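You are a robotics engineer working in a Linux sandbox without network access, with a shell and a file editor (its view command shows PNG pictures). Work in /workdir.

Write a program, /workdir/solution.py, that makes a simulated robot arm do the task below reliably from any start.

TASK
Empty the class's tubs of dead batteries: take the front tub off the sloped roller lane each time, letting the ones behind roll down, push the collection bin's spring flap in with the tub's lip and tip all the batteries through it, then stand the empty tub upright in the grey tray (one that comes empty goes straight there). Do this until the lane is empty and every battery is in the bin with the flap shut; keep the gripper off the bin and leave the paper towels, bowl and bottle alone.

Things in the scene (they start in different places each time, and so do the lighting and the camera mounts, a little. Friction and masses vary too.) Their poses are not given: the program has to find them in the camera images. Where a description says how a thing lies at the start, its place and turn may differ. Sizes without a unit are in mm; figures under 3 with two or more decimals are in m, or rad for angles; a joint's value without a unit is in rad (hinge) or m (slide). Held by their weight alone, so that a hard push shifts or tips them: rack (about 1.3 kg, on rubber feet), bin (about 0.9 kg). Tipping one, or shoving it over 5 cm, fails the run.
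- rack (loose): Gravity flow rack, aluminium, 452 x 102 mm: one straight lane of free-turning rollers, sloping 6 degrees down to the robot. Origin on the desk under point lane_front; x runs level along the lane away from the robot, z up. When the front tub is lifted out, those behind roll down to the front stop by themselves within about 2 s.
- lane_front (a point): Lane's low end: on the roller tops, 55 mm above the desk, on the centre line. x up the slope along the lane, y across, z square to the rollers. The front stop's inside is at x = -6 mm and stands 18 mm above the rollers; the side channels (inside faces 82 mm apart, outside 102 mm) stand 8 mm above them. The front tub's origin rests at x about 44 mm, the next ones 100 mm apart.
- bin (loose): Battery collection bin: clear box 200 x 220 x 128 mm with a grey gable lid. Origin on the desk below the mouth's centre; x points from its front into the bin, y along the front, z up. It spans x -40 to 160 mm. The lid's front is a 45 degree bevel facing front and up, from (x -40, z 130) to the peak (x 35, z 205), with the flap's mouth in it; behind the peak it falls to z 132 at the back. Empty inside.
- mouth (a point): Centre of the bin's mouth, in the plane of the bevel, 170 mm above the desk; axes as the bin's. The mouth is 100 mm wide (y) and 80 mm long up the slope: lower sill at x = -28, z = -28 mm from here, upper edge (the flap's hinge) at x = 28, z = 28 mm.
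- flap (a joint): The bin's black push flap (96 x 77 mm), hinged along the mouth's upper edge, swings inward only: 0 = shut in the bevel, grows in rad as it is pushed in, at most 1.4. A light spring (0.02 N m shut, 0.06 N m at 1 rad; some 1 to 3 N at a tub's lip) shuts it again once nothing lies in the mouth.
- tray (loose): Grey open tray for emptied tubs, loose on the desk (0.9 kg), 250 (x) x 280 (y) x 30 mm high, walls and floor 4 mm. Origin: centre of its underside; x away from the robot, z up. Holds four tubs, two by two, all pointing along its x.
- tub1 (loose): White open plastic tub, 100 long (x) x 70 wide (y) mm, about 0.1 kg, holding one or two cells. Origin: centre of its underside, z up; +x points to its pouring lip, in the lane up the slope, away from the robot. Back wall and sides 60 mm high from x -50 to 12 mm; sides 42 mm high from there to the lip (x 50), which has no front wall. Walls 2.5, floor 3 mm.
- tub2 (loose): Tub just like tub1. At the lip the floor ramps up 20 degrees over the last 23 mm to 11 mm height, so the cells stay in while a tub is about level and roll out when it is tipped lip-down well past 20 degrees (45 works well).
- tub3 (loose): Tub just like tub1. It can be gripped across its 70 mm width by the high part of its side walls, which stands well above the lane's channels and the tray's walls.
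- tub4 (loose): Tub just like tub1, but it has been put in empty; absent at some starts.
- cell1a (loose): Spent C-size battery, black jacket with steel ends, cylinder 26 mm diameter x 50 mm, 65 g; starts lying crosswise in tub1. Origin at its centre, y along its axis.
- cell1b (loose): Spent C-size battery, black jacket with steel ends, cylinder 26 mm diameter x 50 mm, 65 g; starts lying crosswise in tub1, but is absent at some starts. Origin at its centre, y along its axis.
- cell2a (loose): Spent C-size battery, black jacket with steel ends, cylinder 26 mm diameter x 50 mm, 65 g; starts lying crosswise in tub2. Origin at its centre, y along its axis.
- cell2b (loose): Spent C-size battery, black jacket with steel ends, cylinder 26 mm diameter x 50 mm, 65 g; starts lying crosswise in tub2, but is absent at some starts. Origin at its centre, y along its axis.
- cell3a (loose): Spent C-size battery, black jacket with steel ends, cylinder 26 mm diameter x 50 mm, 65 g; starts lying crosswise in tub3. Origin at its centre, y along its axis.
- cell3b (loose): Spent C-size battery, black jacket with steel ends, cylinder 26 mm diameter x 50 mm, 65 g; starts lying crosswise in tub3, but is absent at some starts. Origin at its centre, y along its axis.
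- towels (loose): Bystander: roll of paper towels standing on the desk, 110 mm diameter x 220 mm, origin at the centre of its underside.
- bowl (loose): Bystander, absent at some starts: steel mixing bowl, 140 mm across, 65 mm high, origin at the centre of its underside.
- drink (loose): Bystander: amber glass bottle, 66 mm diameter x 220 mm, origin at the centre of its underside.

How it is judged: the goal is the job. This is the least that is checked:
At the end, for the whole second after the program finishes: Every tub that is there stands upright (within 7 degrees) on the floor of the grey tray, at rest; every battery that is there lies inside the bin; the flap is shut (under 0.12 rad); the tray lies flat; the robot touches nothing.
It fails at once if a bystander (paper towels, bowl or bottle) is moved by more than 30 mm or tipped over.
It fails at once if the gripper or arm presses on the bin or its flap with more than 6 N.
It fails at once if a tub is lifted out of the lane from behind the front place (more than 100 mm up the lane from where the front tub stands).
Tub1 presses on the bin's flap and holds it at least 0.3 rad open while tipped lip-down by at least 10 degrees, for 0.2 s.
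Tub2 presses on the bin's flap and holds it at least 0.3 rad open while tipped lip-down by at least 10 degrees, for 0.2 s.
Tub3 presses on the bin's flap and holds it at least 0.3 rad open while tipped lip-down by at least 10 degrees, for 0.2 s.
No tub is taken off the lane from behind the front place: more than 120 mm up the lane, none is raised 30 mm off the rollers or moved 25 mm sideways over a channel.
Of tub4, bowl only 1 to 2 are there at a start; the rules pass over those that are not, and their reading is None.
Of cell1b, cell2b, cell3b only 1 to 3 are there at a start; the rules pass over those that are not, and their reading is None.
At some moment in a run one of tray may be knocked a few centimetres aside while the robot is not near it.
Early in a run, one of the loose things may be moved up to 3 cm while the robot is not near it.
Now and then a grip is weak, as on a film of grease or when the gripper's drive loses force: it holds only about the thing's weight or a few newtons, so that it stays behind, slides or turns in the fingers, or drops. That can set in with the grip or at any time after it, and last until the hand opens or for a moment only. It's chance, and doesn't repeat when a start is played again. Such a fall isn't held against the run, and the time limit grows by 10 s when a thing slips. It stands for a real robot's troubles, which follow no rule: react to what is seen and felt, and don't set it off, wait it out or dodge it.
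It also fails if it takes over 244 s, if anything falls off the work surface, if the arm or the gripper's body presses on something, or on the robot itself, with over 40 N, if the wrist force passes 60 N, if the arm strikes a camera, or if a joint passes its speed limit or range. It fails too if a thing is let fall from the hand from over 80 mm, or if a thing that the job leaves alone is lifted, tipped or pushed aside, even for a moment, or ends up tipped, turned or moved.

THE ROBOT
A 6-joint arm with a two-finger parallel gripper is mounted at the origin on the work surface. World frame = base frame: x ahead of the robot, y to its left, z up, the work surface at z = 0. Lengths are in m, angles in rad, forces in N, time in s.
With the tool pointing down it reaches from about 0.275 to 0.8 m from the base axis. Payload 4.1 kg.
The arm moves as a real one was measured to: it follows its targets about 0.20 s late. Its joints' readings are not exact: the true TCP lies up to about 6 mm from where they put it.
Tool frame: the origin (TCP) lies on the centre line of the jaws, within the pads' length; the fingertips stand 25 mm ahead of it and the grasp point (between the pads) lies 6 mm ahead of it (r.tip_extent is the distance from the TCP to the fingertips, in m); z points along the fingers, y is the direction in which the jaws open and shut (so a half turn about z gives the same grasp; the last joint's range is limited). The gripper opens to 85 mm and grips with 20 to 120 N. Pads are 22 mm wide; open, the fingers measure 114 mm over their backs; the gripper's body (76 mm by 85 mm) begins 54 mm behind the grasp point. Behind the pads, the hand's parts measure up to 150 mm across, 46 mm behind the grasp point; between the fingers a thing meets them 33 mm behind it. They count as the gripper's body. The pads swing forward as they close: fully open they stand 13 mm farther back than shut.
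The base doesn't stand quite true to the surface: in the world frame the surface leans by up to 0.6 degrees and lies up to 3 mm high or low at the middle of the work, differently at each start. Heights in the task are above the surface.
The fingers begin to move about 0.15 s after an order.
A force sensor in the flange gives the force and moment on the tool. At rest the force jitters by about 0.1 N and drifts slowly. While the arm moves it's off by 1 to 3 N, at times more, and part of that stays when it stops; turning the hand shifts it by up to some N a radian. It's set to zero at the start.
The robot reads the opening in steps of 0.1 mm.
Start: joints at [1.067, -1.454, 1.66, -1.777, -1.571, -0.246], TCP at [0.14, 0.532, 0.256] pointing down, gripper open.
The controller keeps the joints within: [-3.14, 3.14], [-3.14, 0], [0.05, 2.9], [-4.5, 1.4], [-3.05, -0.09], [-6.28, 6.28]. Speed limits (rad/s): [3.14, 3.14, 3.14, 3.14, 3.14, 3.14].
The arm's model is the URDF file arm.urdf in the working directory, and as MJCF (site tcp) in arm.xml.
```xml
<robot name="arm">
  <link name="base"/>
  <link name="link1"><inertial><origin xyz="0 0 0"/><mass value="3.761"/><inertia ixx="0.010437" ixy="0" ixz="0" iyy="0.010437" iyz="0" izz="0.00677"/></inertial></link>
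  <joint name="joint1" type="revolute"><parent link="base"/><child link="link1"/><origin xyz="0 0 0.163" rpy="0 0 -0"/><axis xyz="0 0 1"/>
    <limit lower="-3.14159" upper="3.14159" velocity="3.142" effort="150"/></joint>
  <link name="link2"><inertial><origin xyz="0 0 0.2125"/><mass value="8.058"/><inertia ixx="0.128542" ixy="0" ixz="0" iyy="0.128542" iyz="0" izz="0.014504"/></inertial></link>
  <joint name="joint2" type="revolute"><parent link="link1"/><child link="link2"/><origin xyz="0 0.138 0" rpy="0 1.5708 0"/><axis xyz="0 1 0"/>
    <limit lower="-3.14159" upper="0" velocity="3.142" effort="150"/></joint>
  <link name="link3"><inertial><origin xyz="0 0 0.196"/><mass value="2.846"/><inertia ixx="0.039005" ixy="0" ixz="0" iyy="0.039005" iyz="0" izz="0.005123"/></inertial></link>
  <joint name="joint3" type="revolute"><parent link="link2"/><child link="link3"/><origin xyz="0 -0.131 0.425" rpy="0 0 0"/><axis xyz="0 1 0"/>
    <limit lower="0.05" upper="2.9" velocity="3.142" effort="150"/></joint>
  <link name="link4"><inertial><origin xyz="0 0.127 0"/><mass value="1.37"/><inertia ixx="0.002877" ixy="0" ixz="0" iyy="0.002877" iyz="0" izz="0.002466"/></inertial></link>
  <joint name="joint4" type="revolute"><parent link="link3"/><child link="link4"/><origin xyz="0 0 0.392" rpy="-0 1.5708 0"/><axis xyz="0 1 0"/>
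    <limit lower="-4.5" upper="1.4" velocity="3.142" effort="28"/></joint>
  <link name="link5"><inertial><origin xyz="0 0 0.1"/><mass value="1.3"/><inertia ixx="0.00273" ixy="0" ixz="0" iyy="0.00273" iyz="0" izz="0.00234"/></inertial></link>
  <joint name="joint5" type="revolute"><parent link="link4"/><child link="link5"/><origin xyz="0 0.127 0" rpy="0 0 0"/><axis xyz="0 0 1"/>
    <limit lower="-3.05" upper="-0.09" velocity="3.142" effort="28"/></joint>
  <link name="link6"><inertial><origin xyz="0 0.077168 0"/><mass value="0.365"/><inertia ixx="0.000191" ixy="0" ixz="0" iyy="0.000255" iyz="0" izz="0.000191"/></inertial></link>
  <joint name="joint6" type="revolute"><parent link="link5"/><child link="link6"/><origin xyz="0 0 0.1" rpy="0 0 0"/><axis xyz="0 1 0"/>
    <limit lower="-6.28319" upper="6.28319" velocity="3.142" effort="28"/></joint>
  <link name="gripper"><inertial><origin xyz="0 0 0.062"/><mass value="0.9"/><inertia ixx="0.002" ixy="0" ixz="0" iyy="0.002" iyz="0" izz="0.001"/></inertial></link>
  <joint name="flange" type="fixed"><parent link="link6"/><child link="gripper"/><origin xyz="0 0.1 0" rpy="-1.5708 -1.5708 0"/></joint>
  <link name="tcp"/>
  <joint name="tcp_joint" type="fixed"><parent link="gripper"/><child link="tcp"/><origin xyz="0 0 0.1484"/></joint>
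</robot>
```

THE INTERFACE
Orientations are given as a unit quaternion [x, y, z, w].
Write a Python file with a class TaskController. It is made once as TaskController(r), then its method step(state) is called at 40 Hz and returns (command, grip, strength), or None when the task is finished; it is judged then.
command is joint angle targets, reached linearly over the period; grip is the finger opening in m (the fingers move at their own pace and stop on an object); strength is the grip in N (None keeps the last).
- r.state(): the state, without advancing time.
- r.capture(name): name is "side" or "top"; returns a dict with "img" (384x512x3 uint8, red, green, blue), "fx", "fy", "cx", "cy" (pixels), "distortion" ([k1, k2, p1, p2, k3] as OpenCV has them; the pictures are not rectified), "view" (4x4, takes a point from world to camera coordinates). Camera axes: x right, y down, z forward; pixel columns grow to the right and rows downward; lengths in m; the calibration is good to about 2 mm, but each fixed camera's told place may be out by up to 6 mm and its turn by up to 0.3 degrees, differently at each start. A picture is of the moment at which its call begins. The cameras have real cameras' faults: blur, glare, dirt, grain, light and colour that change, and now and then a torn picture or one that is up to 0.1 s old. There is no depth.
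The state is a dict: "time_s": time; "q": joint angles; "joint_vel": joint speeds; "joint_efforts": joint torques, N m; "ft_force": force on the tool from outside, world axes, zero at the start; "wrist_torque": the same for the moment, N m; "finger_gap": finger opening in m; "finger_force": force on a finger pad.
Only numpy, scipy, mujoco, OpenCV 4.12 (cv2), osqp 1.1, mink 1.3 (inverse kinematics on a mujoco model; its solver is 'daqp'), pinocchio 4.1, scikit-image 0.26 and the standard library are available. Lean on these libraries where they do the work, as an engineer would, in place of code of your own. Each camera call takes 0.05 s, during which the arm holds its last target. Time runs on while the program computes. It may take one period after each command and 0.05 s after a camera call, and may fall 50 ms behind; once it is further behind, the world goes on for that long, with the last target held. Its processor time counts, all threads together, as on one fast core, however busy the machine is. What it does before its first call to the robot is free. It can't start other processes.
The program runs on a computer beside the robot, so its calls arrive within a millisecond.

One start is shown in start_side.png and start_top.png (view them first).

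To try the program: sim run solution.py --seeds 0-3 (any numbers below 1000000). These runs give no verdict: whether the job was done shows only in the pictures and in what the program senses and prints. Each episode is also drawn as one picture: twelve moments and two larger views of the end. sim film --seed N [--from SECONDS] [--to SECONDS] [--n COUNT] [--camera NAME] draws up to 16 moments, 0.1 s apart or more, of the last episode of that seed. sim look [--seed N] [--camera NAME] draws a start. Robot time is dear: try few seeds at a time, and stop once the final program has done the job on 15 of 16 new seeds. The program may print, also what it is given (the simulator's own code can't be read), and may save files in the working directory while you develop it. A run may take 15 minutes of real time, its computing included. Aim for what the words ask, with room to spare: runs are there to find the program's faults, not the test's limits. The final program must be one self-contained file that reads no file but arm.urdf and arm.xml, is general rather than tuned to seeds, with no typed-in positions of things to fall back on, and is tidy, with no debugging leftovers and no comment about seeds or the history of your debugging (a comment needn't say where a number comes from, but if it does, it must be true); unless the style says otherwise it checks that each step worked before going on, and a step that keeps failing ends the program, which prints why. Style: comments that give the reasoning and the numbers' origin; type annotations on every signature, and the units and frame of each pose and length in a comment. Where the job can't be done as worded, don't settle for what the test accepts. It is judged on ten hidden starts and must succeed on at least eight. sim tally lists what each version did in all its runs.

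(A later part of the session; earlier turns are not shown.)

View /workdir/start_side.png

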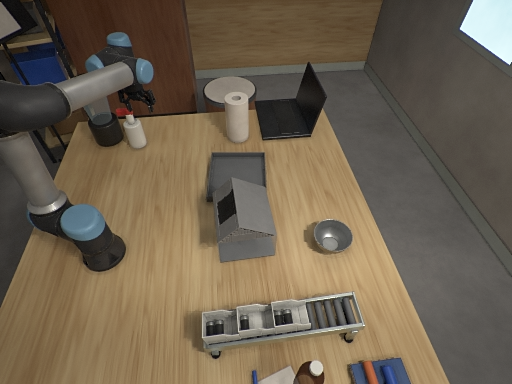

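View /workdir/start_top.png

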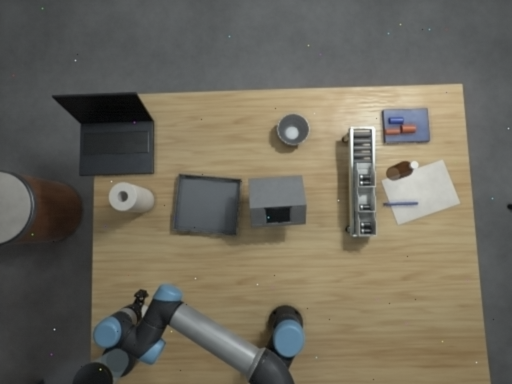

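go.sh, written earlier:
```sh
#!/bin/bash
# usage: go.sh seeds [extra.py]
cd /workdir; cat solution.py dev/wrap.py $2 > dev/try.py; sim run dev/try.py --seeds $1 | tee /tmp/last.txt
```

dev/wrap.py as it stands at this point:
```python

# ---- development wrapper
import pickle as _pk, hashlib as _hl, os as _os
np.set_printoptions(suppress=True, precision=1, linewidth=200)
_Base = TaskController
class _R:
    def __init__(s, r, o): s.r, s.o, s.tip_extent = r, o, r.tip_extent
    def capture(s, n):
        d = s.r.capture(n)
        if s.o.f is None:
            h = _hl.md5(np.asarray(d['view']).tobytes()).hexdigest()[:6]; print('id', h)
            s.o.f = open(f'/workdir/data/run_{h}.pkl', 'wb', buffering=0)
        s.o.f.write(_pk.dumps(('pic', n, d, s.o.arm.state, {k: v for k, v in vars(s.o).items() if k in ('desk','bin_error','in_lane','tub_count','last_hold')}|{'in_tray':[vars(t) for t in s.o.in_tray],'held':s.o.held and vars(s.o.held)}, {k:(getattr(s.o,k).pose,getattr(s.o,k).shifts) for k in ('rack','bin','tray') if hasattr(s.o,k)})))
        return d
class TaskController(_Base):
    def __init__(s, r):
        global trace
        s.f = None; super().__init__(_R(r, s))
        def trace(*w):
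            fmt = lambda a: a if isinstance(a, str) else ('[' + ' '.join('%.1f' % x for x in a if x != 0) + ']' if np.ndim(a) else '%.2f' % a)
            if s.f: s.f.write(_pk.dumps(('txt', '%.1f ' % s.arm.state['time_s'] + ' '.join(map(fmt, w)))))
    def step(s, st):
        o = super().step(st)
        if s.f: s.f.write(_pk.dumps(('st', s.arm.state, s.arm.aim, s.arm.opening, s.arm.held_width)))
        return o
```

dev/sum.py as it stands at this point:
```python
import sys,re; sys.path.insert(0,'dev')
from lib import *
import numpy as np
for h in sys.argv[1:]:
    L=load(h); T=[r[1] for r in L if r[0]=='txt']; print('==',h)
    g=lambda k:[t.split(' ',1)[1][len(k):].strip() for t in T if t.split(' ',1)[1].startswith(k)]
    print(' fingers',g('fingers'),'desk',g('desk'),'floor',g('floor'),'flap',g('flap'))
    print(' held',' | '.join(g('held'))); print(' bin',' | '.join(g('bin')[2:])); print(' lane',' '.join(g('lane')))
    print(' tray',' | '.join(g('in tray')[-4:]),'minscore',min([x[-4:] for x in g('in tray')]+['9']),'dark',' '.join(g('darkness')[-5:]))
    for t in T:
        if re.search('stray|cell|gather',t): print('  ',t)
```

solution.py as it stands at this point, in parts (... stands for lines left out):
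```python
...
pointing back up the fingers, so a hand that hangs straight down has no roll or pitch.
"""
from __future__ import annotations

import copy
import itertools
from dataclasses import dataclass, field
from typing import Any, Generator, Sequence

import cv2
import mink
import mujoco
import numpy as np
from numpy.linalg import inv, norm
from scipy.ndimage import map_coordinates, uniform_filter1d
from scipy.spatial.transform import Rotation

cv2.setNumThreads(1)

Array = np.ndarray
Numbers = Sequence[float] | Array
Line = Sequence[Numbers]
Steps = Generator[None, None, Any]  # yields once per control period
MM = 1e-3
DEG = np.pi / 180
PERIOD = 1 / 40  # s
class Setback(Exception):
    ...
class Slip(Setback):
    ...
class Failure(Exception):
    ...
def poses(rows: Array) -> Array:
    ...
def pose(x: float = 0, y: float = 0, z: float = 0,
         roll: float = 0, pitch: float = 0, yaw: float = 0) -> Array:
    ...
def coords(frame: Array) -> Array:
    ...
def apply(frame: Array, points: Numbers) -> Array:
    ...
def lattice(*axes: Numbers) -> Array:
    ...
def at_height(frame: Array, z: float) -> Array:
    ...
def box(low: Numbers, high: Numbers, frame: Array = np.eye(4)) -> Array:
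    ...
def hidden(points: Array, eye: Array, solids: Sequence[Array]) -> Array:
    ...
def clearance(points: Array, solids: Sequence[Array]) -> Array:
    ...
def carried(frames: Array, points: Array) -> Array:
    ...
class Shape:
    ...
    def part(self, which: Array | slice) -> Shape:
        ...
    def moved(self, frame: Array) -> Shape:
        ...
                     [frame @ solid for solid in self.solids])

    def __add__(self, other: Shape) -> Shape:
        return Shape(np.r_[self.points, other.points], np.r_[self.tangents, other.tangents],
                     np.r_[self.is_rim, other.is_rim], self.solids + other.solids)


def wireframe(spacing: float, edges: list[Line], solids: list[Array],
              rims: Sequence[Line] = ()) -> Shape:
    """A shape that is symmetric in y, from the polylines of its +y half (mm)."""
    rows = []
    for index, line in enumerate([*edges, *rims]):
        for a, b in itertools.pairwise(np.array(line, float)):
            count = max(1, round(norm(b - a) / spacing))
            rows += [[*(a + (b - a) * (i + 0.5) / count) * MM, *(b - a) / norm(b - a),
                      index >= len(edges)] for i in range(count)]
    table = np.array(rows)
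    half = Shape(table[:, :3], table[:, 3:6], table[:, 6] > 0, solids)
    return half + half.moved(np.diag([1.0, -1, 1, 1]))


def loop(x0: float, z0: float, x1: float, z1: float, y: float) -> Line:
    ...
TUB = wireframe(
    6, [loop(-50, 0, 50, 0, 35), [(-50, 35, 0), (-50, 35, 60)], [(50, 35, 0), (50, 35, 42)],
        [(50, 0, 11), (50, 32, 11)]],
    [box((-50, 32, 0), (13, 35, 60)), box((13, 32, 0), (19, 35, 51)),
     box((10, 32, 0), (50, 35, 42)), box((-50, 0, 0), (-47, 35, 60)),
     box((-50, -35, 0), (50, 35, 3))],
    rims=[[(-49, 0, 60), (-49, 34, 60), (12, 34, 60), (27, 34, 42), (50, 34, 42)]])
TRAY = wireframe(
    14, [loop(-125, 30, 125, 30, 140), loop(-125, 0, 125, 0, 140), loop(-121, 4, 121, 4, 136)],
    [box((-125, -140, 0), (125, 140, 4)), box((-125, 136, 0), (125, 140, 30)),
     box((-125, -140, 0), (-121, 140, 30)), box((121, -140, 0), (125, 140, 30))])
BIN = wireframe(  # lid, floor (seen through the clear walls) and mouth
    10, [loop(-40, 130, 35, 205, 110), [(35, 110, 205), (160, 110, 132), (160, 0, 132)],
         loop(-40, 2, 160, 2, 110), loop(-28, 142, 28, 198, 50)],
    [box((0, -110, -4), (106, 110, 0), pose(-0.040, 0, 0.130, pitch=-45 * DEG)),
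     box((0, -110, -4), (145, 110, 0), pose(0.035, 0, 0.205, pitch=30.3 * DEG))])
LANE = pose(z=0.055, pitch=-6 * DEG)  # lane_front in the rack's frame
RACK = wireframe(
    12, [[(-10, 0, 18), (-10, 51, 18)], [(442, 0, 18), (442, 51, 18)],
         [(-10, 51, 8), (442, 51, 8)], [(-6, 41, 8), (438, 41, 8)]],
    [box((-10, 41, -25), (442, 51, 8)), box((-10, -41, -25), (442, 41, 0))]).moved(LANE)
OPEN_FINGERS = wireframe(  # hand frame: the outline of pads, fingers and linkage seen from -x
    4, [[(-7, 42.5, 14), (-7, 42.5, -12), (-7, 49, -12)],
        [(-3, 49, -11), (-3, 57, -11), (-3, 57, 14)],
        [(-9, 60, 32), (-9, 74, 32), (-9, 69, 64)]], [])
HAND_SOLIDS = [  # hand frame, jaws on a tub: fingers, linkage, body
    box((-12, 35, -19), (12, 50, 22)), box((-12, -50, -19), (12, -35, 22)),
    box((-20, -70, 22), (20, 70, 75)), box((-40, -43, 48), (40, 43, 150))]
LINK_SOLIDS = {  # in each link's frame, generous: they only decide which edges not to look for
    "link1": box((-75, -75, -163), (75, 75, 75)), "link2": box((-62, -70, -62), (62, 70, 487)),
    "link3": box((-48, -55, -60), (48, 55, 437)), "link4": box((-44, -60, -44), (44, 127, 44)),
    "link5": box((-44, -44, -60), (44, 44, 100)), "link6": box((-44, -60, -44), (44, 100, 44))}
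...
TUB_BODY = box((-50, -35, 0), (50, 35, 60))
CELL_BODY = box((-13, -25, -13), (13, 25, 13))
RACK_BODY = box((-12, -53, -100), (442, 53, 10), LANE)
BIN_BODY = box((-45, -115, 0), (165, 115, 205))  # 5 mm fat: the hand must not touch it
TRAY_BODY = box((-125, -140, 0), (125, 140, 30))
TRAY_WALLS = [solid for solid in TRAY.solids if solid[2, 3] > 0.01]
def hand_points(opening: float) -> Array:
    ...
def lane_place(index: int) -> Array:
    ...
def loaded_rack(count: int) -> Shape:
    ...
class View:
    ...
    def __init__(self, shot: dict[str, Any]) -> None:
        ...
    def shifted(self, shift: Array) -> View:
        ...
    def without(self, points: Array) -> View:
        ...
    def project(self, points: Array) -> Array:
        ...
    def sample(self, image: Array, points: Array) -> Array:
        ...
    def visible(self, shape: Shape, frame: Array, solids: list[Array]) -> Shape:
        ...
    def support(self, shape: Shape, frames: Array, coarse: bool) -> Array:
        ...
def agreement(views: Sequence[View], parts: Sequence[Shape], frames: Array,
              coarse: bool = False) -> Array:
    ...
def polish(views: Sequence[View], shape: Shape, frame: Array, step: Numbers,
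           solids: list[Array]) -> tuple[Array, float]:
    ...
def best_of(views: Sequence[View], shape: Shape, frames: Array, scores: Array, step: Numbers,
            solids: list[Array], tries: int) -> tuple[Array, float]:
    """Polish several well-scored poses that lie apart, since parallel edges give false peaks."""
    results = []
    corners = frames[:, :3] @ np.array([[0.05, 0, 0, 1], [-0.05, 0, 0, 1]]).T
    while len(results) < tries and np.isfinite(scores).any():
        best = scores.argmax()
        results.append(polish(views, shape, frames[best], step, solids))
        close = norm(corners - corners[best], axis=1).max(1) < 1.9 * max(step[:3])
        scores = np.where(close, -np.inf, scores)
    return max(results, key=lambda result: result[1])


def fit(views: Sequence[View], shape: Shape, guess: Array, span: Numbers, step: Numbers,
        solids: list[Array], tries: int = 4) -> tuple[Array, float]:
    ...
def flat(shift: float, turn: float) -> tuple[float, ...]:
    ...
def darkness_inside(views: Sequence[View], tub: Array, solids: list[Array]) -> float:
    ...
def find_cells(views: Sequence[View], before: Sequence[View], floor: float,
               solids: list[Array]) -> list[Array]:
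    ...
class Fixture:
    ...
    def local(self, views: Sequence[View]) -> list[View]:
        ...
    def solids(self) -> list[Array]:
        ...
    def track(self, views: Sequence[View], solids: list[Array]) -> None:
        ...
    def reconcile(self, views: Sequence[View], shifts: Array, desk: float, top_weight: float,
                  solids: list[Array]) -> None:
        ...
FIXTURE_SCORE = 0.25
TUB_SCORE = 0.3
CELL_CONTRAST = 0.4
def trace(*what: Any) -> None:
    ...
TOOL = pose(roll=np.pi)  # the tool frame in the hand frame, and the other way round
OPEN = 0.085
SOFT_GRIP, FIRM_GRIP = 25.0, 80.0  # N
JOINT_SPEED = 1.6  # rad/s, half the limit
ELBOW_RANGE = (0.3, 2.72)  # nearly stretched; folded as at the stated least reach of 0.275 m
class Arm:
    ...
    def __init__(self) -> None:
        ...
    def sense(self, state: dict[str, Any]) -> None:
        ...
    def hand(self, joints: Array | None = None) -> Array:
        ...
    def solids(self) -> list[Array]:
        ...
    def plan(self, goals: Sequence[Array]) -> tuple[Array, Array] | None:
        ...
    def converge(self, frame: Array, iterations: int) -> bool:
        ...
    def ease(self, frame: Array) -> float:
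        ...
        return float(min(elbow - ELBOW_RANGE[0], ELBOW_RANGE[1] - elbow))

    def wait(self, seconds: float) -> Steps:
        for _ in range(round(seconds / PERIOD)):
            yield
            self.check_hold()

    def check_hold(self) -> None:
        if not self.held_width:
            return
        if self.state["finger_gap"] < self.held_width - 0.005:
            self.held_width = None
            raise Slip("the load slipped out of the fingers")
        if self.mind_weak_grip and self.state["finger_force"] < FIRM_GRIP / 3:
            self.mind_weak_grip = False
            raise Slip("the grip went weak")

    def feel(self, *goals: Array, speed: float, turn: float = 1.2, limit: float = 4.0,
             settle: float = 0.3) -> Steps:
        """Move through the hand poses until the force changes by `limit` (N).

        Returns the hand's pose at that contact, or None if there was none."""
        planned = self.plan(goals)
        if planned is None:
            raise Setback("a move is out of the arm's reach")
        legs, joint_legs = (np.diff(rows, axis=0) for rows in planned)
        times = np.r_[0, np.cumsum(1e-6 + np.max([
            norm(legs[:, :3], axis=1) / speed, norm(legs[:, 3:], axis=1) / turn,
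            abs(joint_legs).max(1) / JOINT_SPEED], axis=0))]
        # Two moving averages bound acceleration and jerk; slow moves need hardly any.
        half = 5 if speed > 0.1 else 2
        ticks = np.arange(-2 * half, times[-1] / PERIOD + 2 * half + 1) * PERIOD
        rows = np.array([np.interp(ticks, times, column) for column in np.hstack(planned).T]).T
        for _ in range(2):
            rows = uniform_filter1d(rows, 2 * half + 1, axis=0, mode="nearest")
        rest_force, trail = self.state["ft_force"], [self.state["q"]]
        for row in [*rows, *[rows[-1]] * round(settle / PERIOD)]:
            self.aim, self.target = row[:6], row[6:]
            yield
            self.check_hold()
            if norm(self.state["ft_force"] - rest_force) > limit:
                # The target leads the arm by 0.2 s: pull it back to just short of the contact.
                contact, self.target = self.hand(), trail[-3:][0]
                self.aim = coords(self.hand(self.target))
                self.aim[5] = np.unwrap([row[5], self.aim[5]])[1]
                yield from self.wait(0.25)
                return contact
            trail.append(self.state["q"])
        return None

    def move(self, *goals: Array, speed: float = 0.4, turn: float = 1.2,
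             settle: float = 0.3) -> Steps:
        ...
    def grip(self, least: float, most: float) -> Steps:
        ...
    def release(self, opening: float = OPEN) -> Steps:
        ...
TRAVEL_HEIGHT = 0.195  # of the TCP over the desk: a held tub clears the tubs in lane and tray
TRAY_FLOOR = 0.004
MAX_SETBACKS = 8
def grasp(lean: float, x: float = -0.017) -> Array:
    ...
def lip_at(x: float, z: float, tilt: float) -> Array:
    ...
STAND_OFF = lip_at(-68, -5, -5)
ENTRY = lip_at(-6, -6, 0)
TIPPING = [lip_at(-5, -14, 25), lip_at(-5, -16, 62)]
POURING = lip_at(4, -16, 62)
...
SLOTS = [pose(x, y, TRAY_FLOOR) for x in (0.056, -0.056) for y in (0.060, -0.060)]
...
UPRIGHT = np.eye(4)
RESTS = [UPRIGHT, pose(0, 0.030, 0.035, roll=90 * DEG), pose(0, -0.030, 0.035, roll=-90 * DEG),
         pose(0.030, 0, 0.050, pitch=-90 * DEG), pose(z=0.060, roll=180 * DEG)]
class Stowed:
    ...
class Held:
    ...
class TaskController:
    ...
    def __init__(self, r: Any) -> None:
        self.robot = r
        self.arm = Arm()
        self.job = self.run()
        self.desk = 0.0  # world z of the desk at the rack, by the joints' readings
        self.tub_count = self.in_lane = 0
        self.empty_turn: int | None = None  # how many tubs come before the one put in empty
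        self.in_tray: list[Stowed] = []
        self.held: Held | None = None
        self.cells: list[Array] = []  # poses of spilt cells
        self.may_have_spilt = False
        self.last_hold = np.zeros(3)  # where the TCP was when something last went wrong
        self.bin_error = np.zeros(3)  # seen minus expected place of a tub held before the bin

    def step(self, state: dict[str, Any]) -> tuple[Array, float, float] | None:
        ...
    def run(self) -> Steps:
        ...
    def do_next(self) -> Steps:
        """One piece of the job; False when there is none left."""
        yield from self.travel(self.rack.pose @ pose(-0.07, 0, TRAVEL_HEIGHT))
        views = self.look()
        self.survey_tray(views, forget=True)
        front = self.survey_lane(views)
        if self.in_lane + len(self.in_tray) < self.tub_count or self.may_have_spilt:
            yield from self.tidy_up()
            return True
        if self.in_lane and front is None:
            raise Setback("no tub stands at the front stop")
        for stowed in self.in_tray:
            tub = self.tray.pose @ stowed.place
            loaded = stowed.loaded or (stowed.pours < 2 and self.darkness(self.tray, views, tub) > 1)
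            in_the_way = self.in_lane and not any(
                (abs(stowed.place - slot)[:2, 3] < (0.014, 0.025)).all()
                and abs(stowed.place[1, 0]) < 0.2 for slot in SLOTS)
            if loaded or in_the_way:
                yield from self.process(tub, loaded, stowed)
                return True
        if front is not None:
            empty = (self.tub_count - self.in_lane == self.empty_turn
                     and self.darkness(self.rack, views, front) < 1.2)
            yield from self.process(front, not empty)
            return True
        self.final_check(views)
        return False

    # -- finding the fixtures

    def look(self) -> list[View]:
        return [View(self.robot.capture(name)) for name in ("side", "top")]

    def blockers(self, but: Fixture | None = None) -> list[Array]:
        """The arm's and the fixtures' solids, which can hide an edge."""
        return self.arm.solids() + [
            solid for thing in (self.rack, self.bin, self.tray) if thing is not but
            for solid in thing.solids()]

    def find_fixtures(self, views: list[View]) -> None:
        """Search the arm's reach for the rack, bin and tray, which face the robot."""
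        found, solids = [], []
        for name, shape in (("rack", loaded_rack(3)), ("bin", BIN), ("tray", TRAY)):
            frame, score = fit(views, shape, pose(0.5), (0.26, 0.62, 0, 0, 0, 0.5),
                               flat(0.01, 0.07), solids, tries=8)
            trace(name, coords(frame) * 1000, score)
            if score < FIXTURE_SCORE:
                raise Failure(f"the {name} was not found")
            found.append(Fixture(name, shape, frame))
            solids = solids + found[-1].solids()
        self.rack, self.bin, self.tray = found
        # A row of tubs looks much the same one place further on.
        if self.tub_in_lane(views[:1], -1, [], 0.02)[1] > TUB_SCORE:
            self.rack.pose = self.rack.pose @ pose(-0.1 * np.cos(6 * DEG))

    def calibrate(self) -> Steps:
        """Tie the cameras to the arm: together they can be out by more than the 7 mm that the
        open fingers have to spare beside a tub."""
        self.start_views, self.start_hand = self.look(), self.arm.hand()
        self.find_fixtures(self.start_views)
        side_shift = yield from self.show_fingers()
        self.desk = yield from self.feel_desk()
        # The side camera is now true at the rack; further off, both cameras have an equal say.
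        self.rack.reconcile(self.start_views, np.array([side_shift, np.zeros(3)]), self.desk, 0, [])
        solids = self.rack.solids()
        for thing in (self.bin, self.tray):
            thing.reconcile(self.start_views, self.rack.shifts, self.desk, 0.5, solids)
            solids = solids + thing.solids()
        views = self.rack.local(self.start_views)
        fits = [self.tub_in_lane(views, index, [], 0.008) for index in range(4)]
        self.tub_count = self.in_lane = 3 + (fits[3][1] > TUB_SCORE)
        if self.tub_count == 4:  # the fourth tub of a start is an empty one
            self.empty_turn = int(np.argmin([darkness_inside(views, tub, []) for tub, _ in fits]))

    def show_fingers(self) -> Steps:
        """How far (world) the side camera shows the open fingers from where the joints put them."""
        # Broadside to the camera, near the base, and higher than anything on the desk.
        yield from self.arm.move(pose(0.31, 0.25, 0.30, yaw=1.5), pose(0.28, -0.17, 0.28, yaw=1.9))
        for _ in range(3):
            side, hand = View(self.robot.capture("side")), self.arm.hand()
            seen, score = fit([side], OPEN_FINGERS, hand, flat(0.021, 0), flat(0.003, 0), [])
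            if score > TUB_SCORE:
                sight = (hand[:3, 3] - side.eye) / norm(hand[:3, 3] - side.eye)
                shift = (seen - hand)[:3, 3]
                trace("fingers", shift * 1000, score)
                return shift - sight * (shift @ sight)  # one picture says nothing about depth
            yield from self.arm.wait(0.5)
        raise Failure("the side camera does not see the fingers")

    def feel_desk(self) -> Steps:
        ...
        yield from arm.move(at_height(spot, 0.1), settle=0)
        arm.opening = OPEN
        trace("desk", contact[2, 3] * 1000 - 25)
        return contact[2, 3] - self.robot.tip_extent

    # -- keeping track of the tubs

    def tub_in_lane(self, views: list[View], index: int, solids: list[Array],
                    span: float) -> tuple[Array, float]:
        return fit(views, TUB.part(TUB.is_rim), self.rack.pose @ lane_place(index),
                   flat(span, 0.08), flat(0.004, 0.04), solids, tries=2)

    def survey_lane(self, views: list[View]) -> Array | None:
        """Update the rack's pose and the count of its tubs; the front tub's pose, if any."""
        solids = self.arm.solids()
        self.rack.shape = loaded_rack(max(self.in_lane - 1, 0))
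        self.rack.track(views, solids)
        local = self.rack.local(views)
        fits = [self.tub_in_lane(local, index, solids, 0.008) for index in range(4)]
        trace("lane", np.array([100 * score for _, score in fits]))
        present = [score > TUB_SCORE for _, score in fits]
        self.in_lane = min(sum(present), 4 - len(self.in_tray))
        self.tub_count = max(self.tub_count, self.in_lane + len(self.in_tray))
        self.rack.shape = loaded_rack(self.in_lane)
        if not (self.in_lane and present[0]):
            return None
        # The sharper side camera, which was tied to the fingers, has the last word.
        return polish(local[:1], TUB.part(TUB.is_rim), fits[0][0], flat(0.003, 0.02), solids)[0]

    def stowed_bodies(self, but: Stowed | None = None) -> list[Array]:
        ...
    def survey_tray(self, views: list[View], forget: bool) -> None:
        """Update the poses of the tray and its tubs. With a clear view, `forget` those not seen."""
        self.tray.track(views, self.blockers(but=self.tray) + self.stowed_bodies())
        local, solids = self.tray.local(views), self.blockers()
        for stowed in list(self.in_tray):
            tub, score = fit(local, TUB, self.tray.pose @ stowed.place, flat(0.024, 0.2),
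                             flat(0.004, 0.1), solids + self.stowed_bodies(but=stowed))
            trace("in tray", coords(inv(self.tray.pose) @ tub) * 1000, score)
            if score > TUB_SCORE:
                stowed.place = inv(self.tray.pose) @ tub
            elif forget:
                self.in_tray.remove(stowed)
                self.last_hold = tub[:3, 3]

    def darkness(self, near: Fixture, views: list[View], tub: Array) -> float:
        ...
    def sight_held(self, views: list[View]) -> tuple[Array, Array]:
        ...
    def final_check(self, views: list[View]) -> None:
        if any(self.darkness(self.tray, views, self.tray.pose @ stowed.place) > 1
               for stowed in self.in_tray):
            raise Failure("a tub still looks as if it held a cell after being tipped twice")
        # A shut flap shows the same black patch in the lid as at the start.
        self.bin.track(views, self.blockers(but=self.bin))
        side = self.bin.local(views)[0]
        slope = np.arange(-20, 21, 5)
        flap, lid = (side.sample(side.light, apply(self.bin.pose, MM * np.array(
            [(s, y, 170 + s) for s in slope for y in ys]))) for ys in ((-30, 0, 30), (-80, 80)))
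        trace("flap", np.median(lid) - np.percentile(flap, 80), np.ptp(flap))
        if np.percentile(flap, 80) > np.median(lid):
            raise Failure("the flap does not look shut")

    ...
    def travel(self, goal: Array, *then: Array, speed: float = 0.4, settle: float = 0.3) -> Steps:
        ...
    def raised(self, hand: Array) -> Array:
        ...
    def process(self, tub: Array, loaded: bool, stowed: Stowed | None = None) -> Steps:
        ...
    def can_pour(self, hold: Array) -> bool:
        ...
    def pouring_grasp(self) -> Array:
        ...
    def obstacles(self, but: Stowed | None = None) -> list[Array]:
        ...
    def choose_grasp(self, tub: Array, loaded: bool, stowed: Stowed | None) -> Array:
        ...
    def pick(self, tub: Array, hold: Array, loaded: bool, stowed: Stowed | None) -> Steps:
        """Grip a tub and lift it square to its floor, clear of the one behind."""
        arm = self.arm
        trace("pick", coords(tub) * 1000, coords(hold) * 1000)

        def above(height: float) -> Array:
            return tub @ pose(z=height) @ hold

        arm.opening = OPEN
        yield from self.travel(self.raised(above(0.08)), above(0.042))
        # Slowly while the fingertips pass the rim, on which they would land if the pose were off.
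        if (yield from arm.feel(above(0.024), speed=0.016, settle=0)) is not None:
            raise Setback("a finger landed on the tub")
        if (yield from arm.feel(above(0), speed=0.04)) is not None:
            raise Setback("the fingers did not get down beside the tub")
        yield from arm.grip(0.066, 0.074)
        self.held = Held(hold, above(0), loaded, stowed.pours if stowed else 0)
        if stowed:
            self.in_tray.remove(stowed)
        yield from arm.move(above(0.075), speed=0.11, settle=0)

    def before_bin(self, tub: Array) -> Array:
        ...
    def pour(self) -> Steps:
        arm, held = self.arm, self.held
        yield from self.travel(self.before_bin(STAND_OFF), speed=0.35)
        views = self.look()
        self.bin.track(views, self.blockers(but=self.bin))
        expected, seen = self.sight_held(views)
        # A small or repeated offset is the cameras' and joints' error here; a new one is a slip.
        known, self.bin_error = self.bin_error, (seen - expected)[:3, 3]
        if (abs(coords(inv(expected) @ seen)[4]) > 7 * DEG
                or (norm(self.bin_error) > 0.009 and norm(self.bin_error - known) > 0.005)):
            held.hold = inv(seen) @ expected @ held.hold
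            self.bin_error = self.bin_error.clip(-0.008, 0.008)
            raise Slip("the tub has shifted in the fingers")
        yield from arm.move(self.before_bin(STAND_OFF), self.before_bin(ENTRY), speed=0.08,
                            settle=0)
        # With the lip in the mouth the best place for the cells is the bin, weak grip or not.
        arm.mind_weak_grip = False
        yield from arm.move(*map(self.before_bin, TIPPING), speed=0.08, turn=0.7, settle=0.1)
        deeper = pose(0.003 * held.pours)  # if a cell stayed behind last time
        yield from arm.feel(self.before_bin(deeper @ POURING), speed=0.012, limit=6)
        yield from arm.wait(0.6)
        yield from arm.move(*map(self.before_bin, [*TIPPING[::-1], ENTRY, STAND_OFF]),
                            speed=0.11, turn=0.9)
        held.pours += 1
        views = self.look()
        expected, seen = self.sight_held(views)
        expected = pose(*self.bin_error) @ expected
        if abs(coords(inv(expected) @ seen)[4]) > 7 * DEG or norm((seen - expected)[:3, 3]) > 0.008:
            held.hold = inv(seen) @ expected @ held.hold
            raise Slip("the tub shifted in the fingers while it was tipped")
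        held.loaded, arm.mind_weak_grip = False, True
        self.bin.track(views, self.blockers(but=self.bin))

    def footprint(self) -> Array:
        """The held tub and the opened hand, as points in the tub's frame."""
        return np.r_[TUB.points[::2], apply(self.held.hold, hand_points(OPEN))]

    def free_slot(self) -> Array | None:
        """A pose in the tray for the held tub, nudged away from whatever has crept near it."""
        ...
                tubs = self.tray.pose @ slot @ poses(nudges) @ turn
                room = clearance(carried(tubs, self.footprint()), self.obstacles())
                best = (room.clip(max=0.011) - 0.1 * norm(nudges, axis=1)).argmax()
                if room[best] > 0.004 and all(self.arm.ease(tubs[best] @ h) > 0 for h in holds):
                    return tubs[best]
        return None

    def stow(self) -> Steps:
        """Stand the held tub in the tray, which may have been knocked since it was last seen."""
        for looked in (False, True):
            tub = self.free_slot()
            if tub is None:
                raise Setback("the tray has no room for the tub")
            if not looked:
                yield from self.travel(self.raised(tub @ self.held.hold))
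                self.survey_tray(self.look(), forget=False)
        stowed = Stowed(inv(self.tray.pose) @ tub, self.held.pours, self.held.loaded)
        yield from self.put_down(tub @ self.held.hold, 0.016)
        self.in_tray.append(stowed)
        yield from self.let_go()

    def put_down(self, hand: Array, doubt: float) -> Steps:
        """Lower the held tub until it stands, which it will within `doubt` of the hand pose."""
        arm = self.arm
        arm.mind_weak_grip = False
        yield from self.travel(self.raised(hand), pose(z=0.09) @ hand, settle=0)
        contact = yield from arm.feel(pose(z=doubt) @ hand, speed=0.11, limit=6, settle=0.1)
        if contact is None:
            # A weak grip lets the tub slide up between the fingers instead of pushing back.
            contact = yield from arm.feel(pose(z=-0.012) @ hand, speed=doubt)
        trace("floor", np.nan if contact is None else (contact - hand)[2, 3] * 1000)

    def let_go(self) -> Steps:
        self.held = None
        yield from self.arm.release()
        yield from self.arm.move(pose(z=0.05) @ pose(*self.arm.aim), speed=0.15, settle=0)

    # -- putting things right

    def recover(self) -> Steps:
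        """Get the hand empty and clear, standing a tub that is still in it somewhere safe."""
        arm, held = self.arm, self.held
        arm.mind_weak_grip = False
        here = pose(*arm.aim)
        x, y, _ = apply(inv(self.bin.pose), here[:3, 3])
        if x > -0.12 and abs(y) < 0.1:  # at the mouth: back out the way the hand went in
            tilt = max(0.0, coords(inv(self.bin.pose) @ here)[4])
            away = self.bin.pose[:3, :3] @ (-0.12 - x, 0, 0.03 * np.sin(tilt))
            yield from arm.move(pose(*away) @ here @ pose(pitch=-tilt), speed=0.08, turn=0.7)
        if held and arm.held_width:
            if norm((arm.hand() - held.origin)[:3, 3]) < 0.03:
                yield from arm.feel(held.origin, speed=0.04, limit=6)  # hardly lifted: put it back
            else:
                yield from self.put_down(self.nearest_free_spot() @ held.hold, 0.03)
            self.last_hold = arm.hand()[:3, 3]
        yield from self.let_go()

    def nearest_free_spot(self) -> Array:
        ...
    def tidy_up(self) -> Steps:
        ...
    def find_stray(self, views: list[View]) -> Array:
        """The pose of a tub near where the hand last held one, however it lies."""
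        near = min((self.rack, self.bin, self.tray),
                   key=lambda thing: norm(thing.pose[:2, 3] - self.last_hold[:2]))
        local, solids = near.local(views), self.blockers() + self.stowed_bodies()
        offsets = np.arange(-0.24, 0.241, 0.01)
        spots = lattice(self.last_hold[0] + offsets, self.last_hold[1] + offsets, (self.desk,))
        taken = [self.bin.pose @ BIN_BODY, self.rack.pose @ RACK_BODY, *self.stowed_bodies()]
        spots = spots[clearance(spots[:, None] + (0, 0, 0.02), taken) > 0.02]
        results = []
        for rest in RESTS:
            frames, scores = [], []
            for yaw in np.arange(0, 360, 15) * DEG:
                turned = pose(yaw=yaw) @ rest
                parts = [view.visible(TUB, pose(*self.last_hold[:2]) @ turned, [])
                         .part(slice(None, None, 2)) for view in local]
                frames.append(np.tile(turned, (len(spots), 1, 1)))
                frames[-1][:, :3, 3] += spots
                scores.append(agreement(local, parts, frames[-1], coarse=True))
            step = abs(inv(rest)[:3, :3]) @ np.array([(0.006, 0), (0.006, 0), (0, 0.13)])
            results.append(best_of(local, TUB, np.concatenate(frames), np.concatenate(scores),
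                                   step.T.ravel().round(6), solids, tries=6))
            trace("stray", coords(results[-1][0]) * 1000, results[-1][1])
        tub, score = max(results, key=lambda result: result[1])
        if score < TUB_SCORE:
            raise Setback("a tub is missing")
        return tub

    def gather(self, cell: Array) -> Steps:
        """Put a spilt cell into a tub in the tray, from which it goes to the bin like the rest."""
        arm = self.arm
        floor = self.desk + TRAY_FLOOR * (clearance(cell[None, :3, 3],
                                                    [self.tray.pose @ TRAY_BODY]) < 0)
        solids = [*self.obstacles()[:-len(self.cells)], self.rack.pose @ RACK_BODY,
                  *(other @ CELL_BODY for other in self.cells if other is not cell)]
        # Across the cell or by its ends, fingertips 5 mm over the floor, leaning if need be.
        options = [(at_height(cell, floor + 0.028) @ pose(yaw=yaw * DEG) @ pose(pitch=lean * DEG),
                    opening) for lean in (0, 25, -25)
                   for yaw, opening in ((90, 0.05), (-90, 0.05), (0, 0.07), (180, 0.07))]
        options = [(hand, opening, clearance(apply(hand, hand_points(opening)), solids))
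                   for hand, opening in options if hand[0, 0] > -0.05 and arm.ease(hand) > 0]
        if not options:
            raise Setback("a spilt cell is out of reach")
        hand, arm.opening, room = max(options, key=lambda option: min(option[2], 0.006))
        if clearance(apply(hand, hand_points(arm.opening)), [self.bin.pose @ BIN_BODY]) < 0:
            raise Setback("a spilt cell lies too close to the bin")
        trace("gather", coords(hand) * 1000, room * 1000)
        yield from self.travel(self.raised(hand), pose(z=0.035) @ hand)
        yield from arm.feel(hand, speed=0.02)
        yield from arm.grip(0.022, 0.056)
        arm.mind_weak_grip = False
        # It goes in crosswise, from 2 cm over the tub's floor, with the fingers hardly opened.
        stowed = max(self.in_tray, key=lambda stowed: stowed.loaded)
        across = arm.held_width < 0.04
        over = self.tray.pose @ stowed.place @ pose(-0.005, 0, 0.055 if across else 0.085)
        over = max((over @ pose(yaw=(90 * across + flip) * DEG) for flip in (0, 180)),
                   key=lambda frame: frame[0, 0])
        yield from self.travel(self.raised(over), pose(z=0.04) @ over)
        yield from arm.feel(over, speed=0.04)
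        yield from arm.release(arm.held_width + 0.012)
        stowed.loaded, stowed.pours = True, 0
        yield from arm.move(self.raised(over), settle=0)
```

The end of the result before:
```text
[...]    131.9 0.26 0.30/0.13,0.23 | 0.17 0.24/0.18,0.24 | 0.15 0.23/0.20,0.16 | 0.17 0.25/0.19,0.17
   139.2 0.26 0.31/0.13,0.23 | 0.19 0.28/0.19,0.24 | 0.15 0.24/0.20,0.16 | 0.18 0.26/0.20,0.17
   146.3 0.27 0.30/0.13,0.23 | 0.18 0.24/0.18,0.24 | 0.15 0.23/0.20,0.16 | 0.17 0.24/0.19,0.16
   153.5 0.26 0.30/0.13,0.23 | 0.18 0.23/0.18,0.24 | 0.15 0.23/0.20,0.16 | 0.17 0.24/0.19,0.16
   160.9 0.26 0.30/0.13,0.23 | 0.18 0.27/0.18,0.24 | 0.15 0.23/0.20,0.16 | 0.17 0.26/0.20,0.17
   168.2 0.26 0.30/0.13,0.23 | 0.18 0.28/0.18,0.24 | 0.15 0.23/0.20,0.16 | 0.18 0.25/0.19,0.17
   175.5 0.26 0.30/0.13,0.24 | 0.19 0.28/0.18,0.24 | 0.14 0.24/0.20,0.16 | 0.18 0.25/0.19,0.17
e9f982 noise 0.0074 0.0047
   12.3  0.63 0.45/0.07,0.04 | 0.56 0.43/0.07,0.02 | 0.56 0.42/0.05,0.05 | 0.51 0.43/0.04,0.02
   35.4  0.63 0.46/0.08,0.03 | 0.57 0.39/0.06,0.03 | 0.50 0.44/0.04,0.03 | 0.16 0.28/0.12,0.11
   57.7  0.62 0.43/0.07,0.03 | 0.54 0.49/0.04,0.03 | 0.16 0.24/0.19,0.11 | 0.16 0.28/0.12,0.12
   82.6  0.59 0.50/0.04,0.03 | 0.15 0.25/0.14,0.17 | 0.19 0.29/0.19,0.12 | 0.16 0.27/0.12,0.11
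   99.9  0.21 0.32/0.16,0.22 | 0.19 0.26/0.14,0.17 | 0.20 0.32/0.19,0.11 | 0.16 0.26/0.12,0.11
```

```bash
cd /workdir; python - <<'E'
s=open('solution.py').read()
def rep(a,b):
    global s
    assert s.count(a)==1,(s.count(a),a); s=s.replace(a,b)
def between(a,b,new):
    global s
    i=s.index(a); j=s.index(b,i); s=s[:i]+new+s[j:]
between("    def look(self)","    def blockers",'''    def capture(self, name: str) -> dict[str, Any]:
        """A picture; in dim light, where the grain would blunt the edges, the mean of three."""
        shot = self.robot.capture(name)
        light = np.log(np.float32(shot["img"]) + 12).mean(2)
        if np.median(abs(light - cv2.GaussianBlur(light, (0, 0), 1))) > 0.016:
            more = [self.robot.capture(name)["img"] for _ in range(2)]
            shot = {**shot, "img": np.mean([shot["img"], *more], 0)}
        return shot

    def look(self) -> list[View]:
        return [View(self.capture(name)) for name in ("side", "top")]

''')
rep('View(self.robot.capture("side"))','View(self.capture("side"))')
between("    def tub_in_lane","    def survey_lane",'''    def tub_in_lane(self, views: list[View], index: int, solids: list[Array],
                    span: float = 0.008) -> tuple[Array, bool]:
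        """The pose of the tub at this place in the lane, and whether there is one.

        Channels and rollers mimic a rim fairly well, so the rollers' stripes, where the plain front
        half of a tub's floor would be, count against it: in the pictures that left over 0.3 for a
        tub and about 0.1 at most for none."""
        place = self.rack.pose @ lane_place(index)
        tub, score = fit(views, TUB.part(TUB.is_rim), place, flat(span, 0.08), flat(0.004, 0.04),
                         solids, tries=2)
        floor = apply(place, lattice(np.arange(2, 44, 2), np.arange(-12, 21, 4), (8,)) * MM)
        stripes = detrend(views[1].sample(views[1].light, floor).reshape(21, -1).mean(1)).std()
        trace("place", index, score, stripes)
        return tub, score - stripes > 0.22

''')
rep("from scipy.spatial.t","from scipy.signal import detrend\nfrom scipy.spatial.t")
rep('''        if self.tub_in_lane(views[:1], -1, [], 0.02)[1] > TUB_SCORE:
''','''        if fit(views[:1], TUB.part(TUB.is_rim), self.rack.pose @ lane_place(-1), flat(0.02, 0.08),
               flat(0.004, 0.04), [])[1] > TUB_SCORE:
''')
rep("self.tub_in_lane(views, index, [], 0.008)","self.tub_in_lane(views, index, [])")
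rep("3 + (fits[3][1] > TUB_SCORE)","3 + fits[3][1]")
rep("self.tub_in_lane(local, index, solids, 0.008)","self.tub_in_lane(local, index, solids)")
rep('''        trace("lane", np.array([100 * score for _, score in fits]))
        present = [score > TUB_SCORE for _, score in fits]
''','''        present = [there for _, there in fits]
''')
rep('''solids: list[Array],
                    span: float = 0.008) -> tuple[Array, bool]:''','''solids: list[Array]) -> tuple[Array, bool]:''')
rep("place, flat(span, 0.08)","place, flat(0.008, 0.08)")
rep("self.darkness(self.tray, views, tub) > 1)","self.darkness(self.tray, views, tub) > 1.15)")
rep("self.tray.pose @ stowed.place) > 1\n","self.tray.pose @ stowed.place) > 1.15\n")
rep("front) < 1.2)","front) < 1.15)")
rep("            if score > TUB_SCORE:\n                stowed.place","            if score > (0.27 if forget else 0.36):\n                stowed.place")
# lift guard, slower descents
rep("yield from arm.move(above(0.075), speed=0.11, settle=0)","""# The limit allows for the 10 N with which the closing pads press the tub down.
        if (yield from arm.feel(above(0.075), speed=0.11, limit=28, settle=0)) is not None:
            raise Setback("the tub caught on something")""")
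rep("above(0.024), speed=0.016","above(0.024), speed=0.014")
rep("arm.feel(above(0), speed=0.04)","arm.feel(above(0), speed=0.03)")
between("        # A small or repeated offset","        yield from arm.move(self.before_bin(STAND_OFF)",'''        # The cameras and joints are a little out here, and always alike; anything else is a slip.
        offset, last = (seen - expected)[:3, 3], self.last_offset
        self.last_offset = offset
        usual = norm(offset - self.bin_error) < (0.011 if last is None else 0.007)
        repeated = last is not None and norm(offset - last) < 0.005
        if abs(coords(inv(expected) @ seen)[4]) > 7 * DEG or not (usual or repeated):
            self.note_shift(expected, seen)
        self.bin_error = offset
''')
between("        expected = pose(*self.bin_error) @ expected\n","        held.loaded, arm",'''        if (abs(coords(inv(expected) @ seen)[4]) > 7 * DEG
                or norm((seen - expected)[:3, 3] - offset) > 0.008):
            self.note_shift(expected, seen)
''')
rep('''    def footprint(self)''','''    def note_shift(self, expected: Array, seen: Array) -> NoReturn:
        self.held.hold = inv(seen) @ pose(*self.bin_error) @ expected @ self.held.hold
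        raise Slip("the tub has shifted in the fingers")

    def footprint(self)''')
rep("Generator, Sequence","Generator, NoReturn, Sequence")
rep('''        self.bin_error = np.zeros(3)  # seen minus expected place of a tub held before the bin
''','''        self.bin_error = np.zeros(3)  # seen minus expected place of a tub held before the bin
        self.last_offset: Array | None = None  # the same as last measured, slip or not
''')
between("    def stow(self)","    def let_go",'''    def stow(self) -> Steps:
        """Stand the held tub in the tray, which may have been knocked since it was last seen."""
        held = self.held
        yield from self.travel(self.raised(self.slot() @ held.hold))
        views = self.look()
        self.survey_tray(views, forget=False)
        # The rows have little room in x, so take out what the side camera sees of an error there.
        expected = self.arm.hand() @ inv(held.hold)
        seen, score = fit(self.tray.local(views)[:1], TUB, expected, (0.008, 0, 0.008, 0, 0, 0),
                          (0.004, 0, 0.004, 0, 0, 0), self.blockers())
        error = (seen - expected)[0, 3] if score > TUB_SCORE else 0.0
        trace("hover", (seen - expected)[:3, 3] * 1000, score)
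        tub = self.slot()
        yield from self.put_down(pose(-error) @ tub @ held.hold, 0.013)
        self.in_tray.append(Stowed(inv(self.tray.pose) @ tub, held.pours, held.loaded))
        yield from self.let_go()

    def slot(self) -> Array:
        tub = self.free_slot()
        if tub is None:
            raise Setback("the tray has no room for the tub")
        return tub

    def put_down(self, hand: Array, doubt: float) -> Steps:
        """Lower the held tub until it stands, which it should within `doubt` of the hand pose.

        Each stage is slow enough to stay under the wrist's limit on what it might still meet."""
        arm = self.arm
        arm.mind_weak_grip = False
        yield from self.travel(self.raised(hand), pose(z=0.09) @ hand, settle=0)
        for height, speed in ((0.04, 0.11), (doubt, 0.035), (-0.012, 0.014)):
            contact = yield from arm.feel(pose(z=height) @ hand, speed=speed, limit=5, settle=0.05)
            if contact is not None:
                break
        # Without a contact, a weak grip has let the tub slide up between the fingers.
        trace("floor", np.nan if contact is None else (contact - hand)[2, 3] * 1000)

''')
rep('''                yield from arm.feel(held.origin, speed=0.04, limit=6)  # hardly lifted: put it back
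''','''                arm.halt(arm.state["q"])  # hardly lifted: put it back
                yield from arm.feel(held.origin, speed=0.014, limit=6)
''')
rep("@ held.hold, 0.03)","@ held.hold, 0.022)")
rep('''                contact, self.target = self.hand(), trail[-3:][0]
                self.aim = coords(self.hand(self.target))
                self.aim[5] = np.unwrap([row[5], self.aim[5]])[1]
''','''                contact = self.hand()
                self.halt(trail[-3:][0])
''')
rep('''    def check_hold(self)''','''    def halt(self, joints: Array) -> None:
        yaw, self.target, self.aim = self.aim[5], joints, coords(self.hand(joints))
        self.aim[5] = np.unwrap([yaw, self.aim[5]])[1]

    def check_hold(self)''')
rep("yield from arm.feel(hand, speed=0.02)","yield from arm.feel(hand, speed=0.01)")
rep("pose(z=0.035) @ hand)","pose(z=0.03) @ hand)")
rep("arm.feel(over, speed=0.04)","arm.feel(over, speed=0.02)")
rep('''            trace("stray", coords(results[-1][0]) * 1000, results[-1][1])''','''            trace("stray", results[-1][0][:3, 3] * 1000, results[-1][0][:3, 0] * 100, results[-1][1])''')
open('solution.py','w').write(s)

w=open('dev/wrap.py').read()
w=w.replace("""class _R:
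    def __init__(s, r, o): s.r, s.o, s.tip_extent = r, o, r.tip_extent
    def capture(s, n):
        d = s.r.capture(n)
""","""class TaskController(_Base):
    def capture(s, n):
        d = super().capture(n); d = {**d, 'img': np.uint8(d['img'])}; s.o = s
""").replace("        return d\nclass TaskController(_Base):\n","        return d\n").replace("_R(r, s)","r").replace("d['view']).tobytes()","d['view']).tobytes() + _os.urandom(4)")
open('dev/wrap.py','w').write(w)
t=open('dev/sum.py').read().replace("print(' lane',' '.join(g('lane')))","print(' hover',' | '.join(g('hover'))); m=sorted(float(x.split()[1])-float(x.split()[2]) for x in g('place')); print(' lane margin',[round(x,2) for x in m if .08<x<.33])")
open('dev/sum.py','w').write(t)
E
cat > dev/spill.py <<'E'
    def do_next(s):
        # data collection only: spill cells on the desk and in the tray, lay tubs down in odd ways
        arm=s.arm; rng=np.random.default_rng()
        for k in range(3):
            yield from s.travel(s.rack.pose @ pose(-0.07, 0, TRAVEL_HEIGHT))
            v=s.look(); s.survey_tray(v,False); front=s.survey_lane(v); yield from s.pick(front,grasp(15*DEG),True,None); arm.mind_weak_grip=False
            h=s.held.hold
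            if k==0: at=s.tray.pose@pose(-.0,rng.uniform(-.03,.03),.02,yaw=rng.uniform(-.3,.3))
            else: at=(s.bin.pose@pose(-.13,.0,.016,yaw=rng.choice([-1.,1.])) if k==1 else s.rack.pose@pose(-.06,.13,.016,yaw=rng.uniform(-1.6,-1.0)))
            lip=lambda p: at@pose(pitch=p*DEG)@pose(-.05,0,0)@h
            try:
                yield from s.travel(s.raised(lip(0)),pose(z=.025)@lip(0)); yield from arm.move(pose(z=.025)@lip(12),lip(24),turn=.35); yield from arm.wait(.8); yield from arm.move(pose(z=.06)@lip(0),s.raised(lip(0)))
            except Setback as e: print(e)
            if k==2:
                b=pose(.24,-.45,s.desk); t=b@pose(z=.03,roll=rng.choice([-1,1])*.85)
                yield from s.travel(s.raised(b@h),pose(z=.04)@t@h); yield from arm.feel(pose(z=-.015)@t@h,speed=.015)
                s.held=None; yield from arm.release(); yield from arm.move(pose(*arm.aim)@pose(z=.09),speed=.1); s.last_hold=b[:3,3]
            else:
                b=pose(.14+.14*k,-.56,s.desk); s.held.loaded=False
                if k==0: yield from s.stow()
                else:
                    t=s.tray.pose@pose(.056,-.06,.004); yield from s.put_down(t@h,.013); yield from s.let_go(); s.in_tray.append(Stowed(inv(s.tray.pose)@t,1))
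            yield from s.travel(pose(0.29, 0.25, 0.28), s.start_hand); v=s.look(); s.survey_tray(v,False); trace('DATA'); yield from arm.move(pose(0.29, 0.25, 0.28))
        return False
E
time dev/go.sh 8-11 dev/spill.py
```

```text
seed 8: stopped at 84.36 s: the arm or the gripper's body pressed on something with over 40 N (84.36 s, 2.48 s of it while the program computed)
  peaks (forces smoothed over 0.04 s; joint_speed as a share of its limit): {'wrist_N': 16.37, 'joint_speed': 0.51}
  printed:
    id 4ffda3
seed 9: ran (131.55 s, 3.27 s of it while the program computed)
  peaks (forces smoothed over 0.04 s; joint_speed as a share of its limit): {'wrist_N': 18.43, 'joint_speed': 0.51}
  printed:
    id 91839e
    44 s: no firm grip (70 mm, 4 N); trying again.
    51 s: the grip went weak; trying again.
    Done: the lane is empty, the tubs stand empty in the tray, the flap is shut.
seed 10: ran (88.23 s, 2.93 s of it while the program computed)
  peaks (forces smoothed over 0.04 s; joint_speed as a share of its limit): {'wrist_N': 31.52, 'joint_speed': 0.51}
  printed:
    id b2ac4e
    the hand ran into something
    Done: the lane is empty, the tubs stand empty in the tray, the flap is shut.
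seed 11: ran (92.27 s, 2.6 s of it while the program computed)
  peaks (forces smoothed over 0.04 s; joint_speed as a share of its limit): {'wrist_N': 23.42, 'joint_speed': 0.51}
  printed:
    id 713b48
    Done: the lane is empty, the tubs stand empty in the tray, the flap is shut.
seed 8 drawn, picture: /workdir/pics/film_41_8.png
seed 9 drawn, picture: /workdir/pics/film_41_9.png
seed 10 drawn, picture: /workdir/pics/film_41_10.png
seed 11 drawn, picture: /workdir/pics/film_41_11.png
4 run

real	8m2.003s
user	0m0.083s
sys	0m0.038s
```

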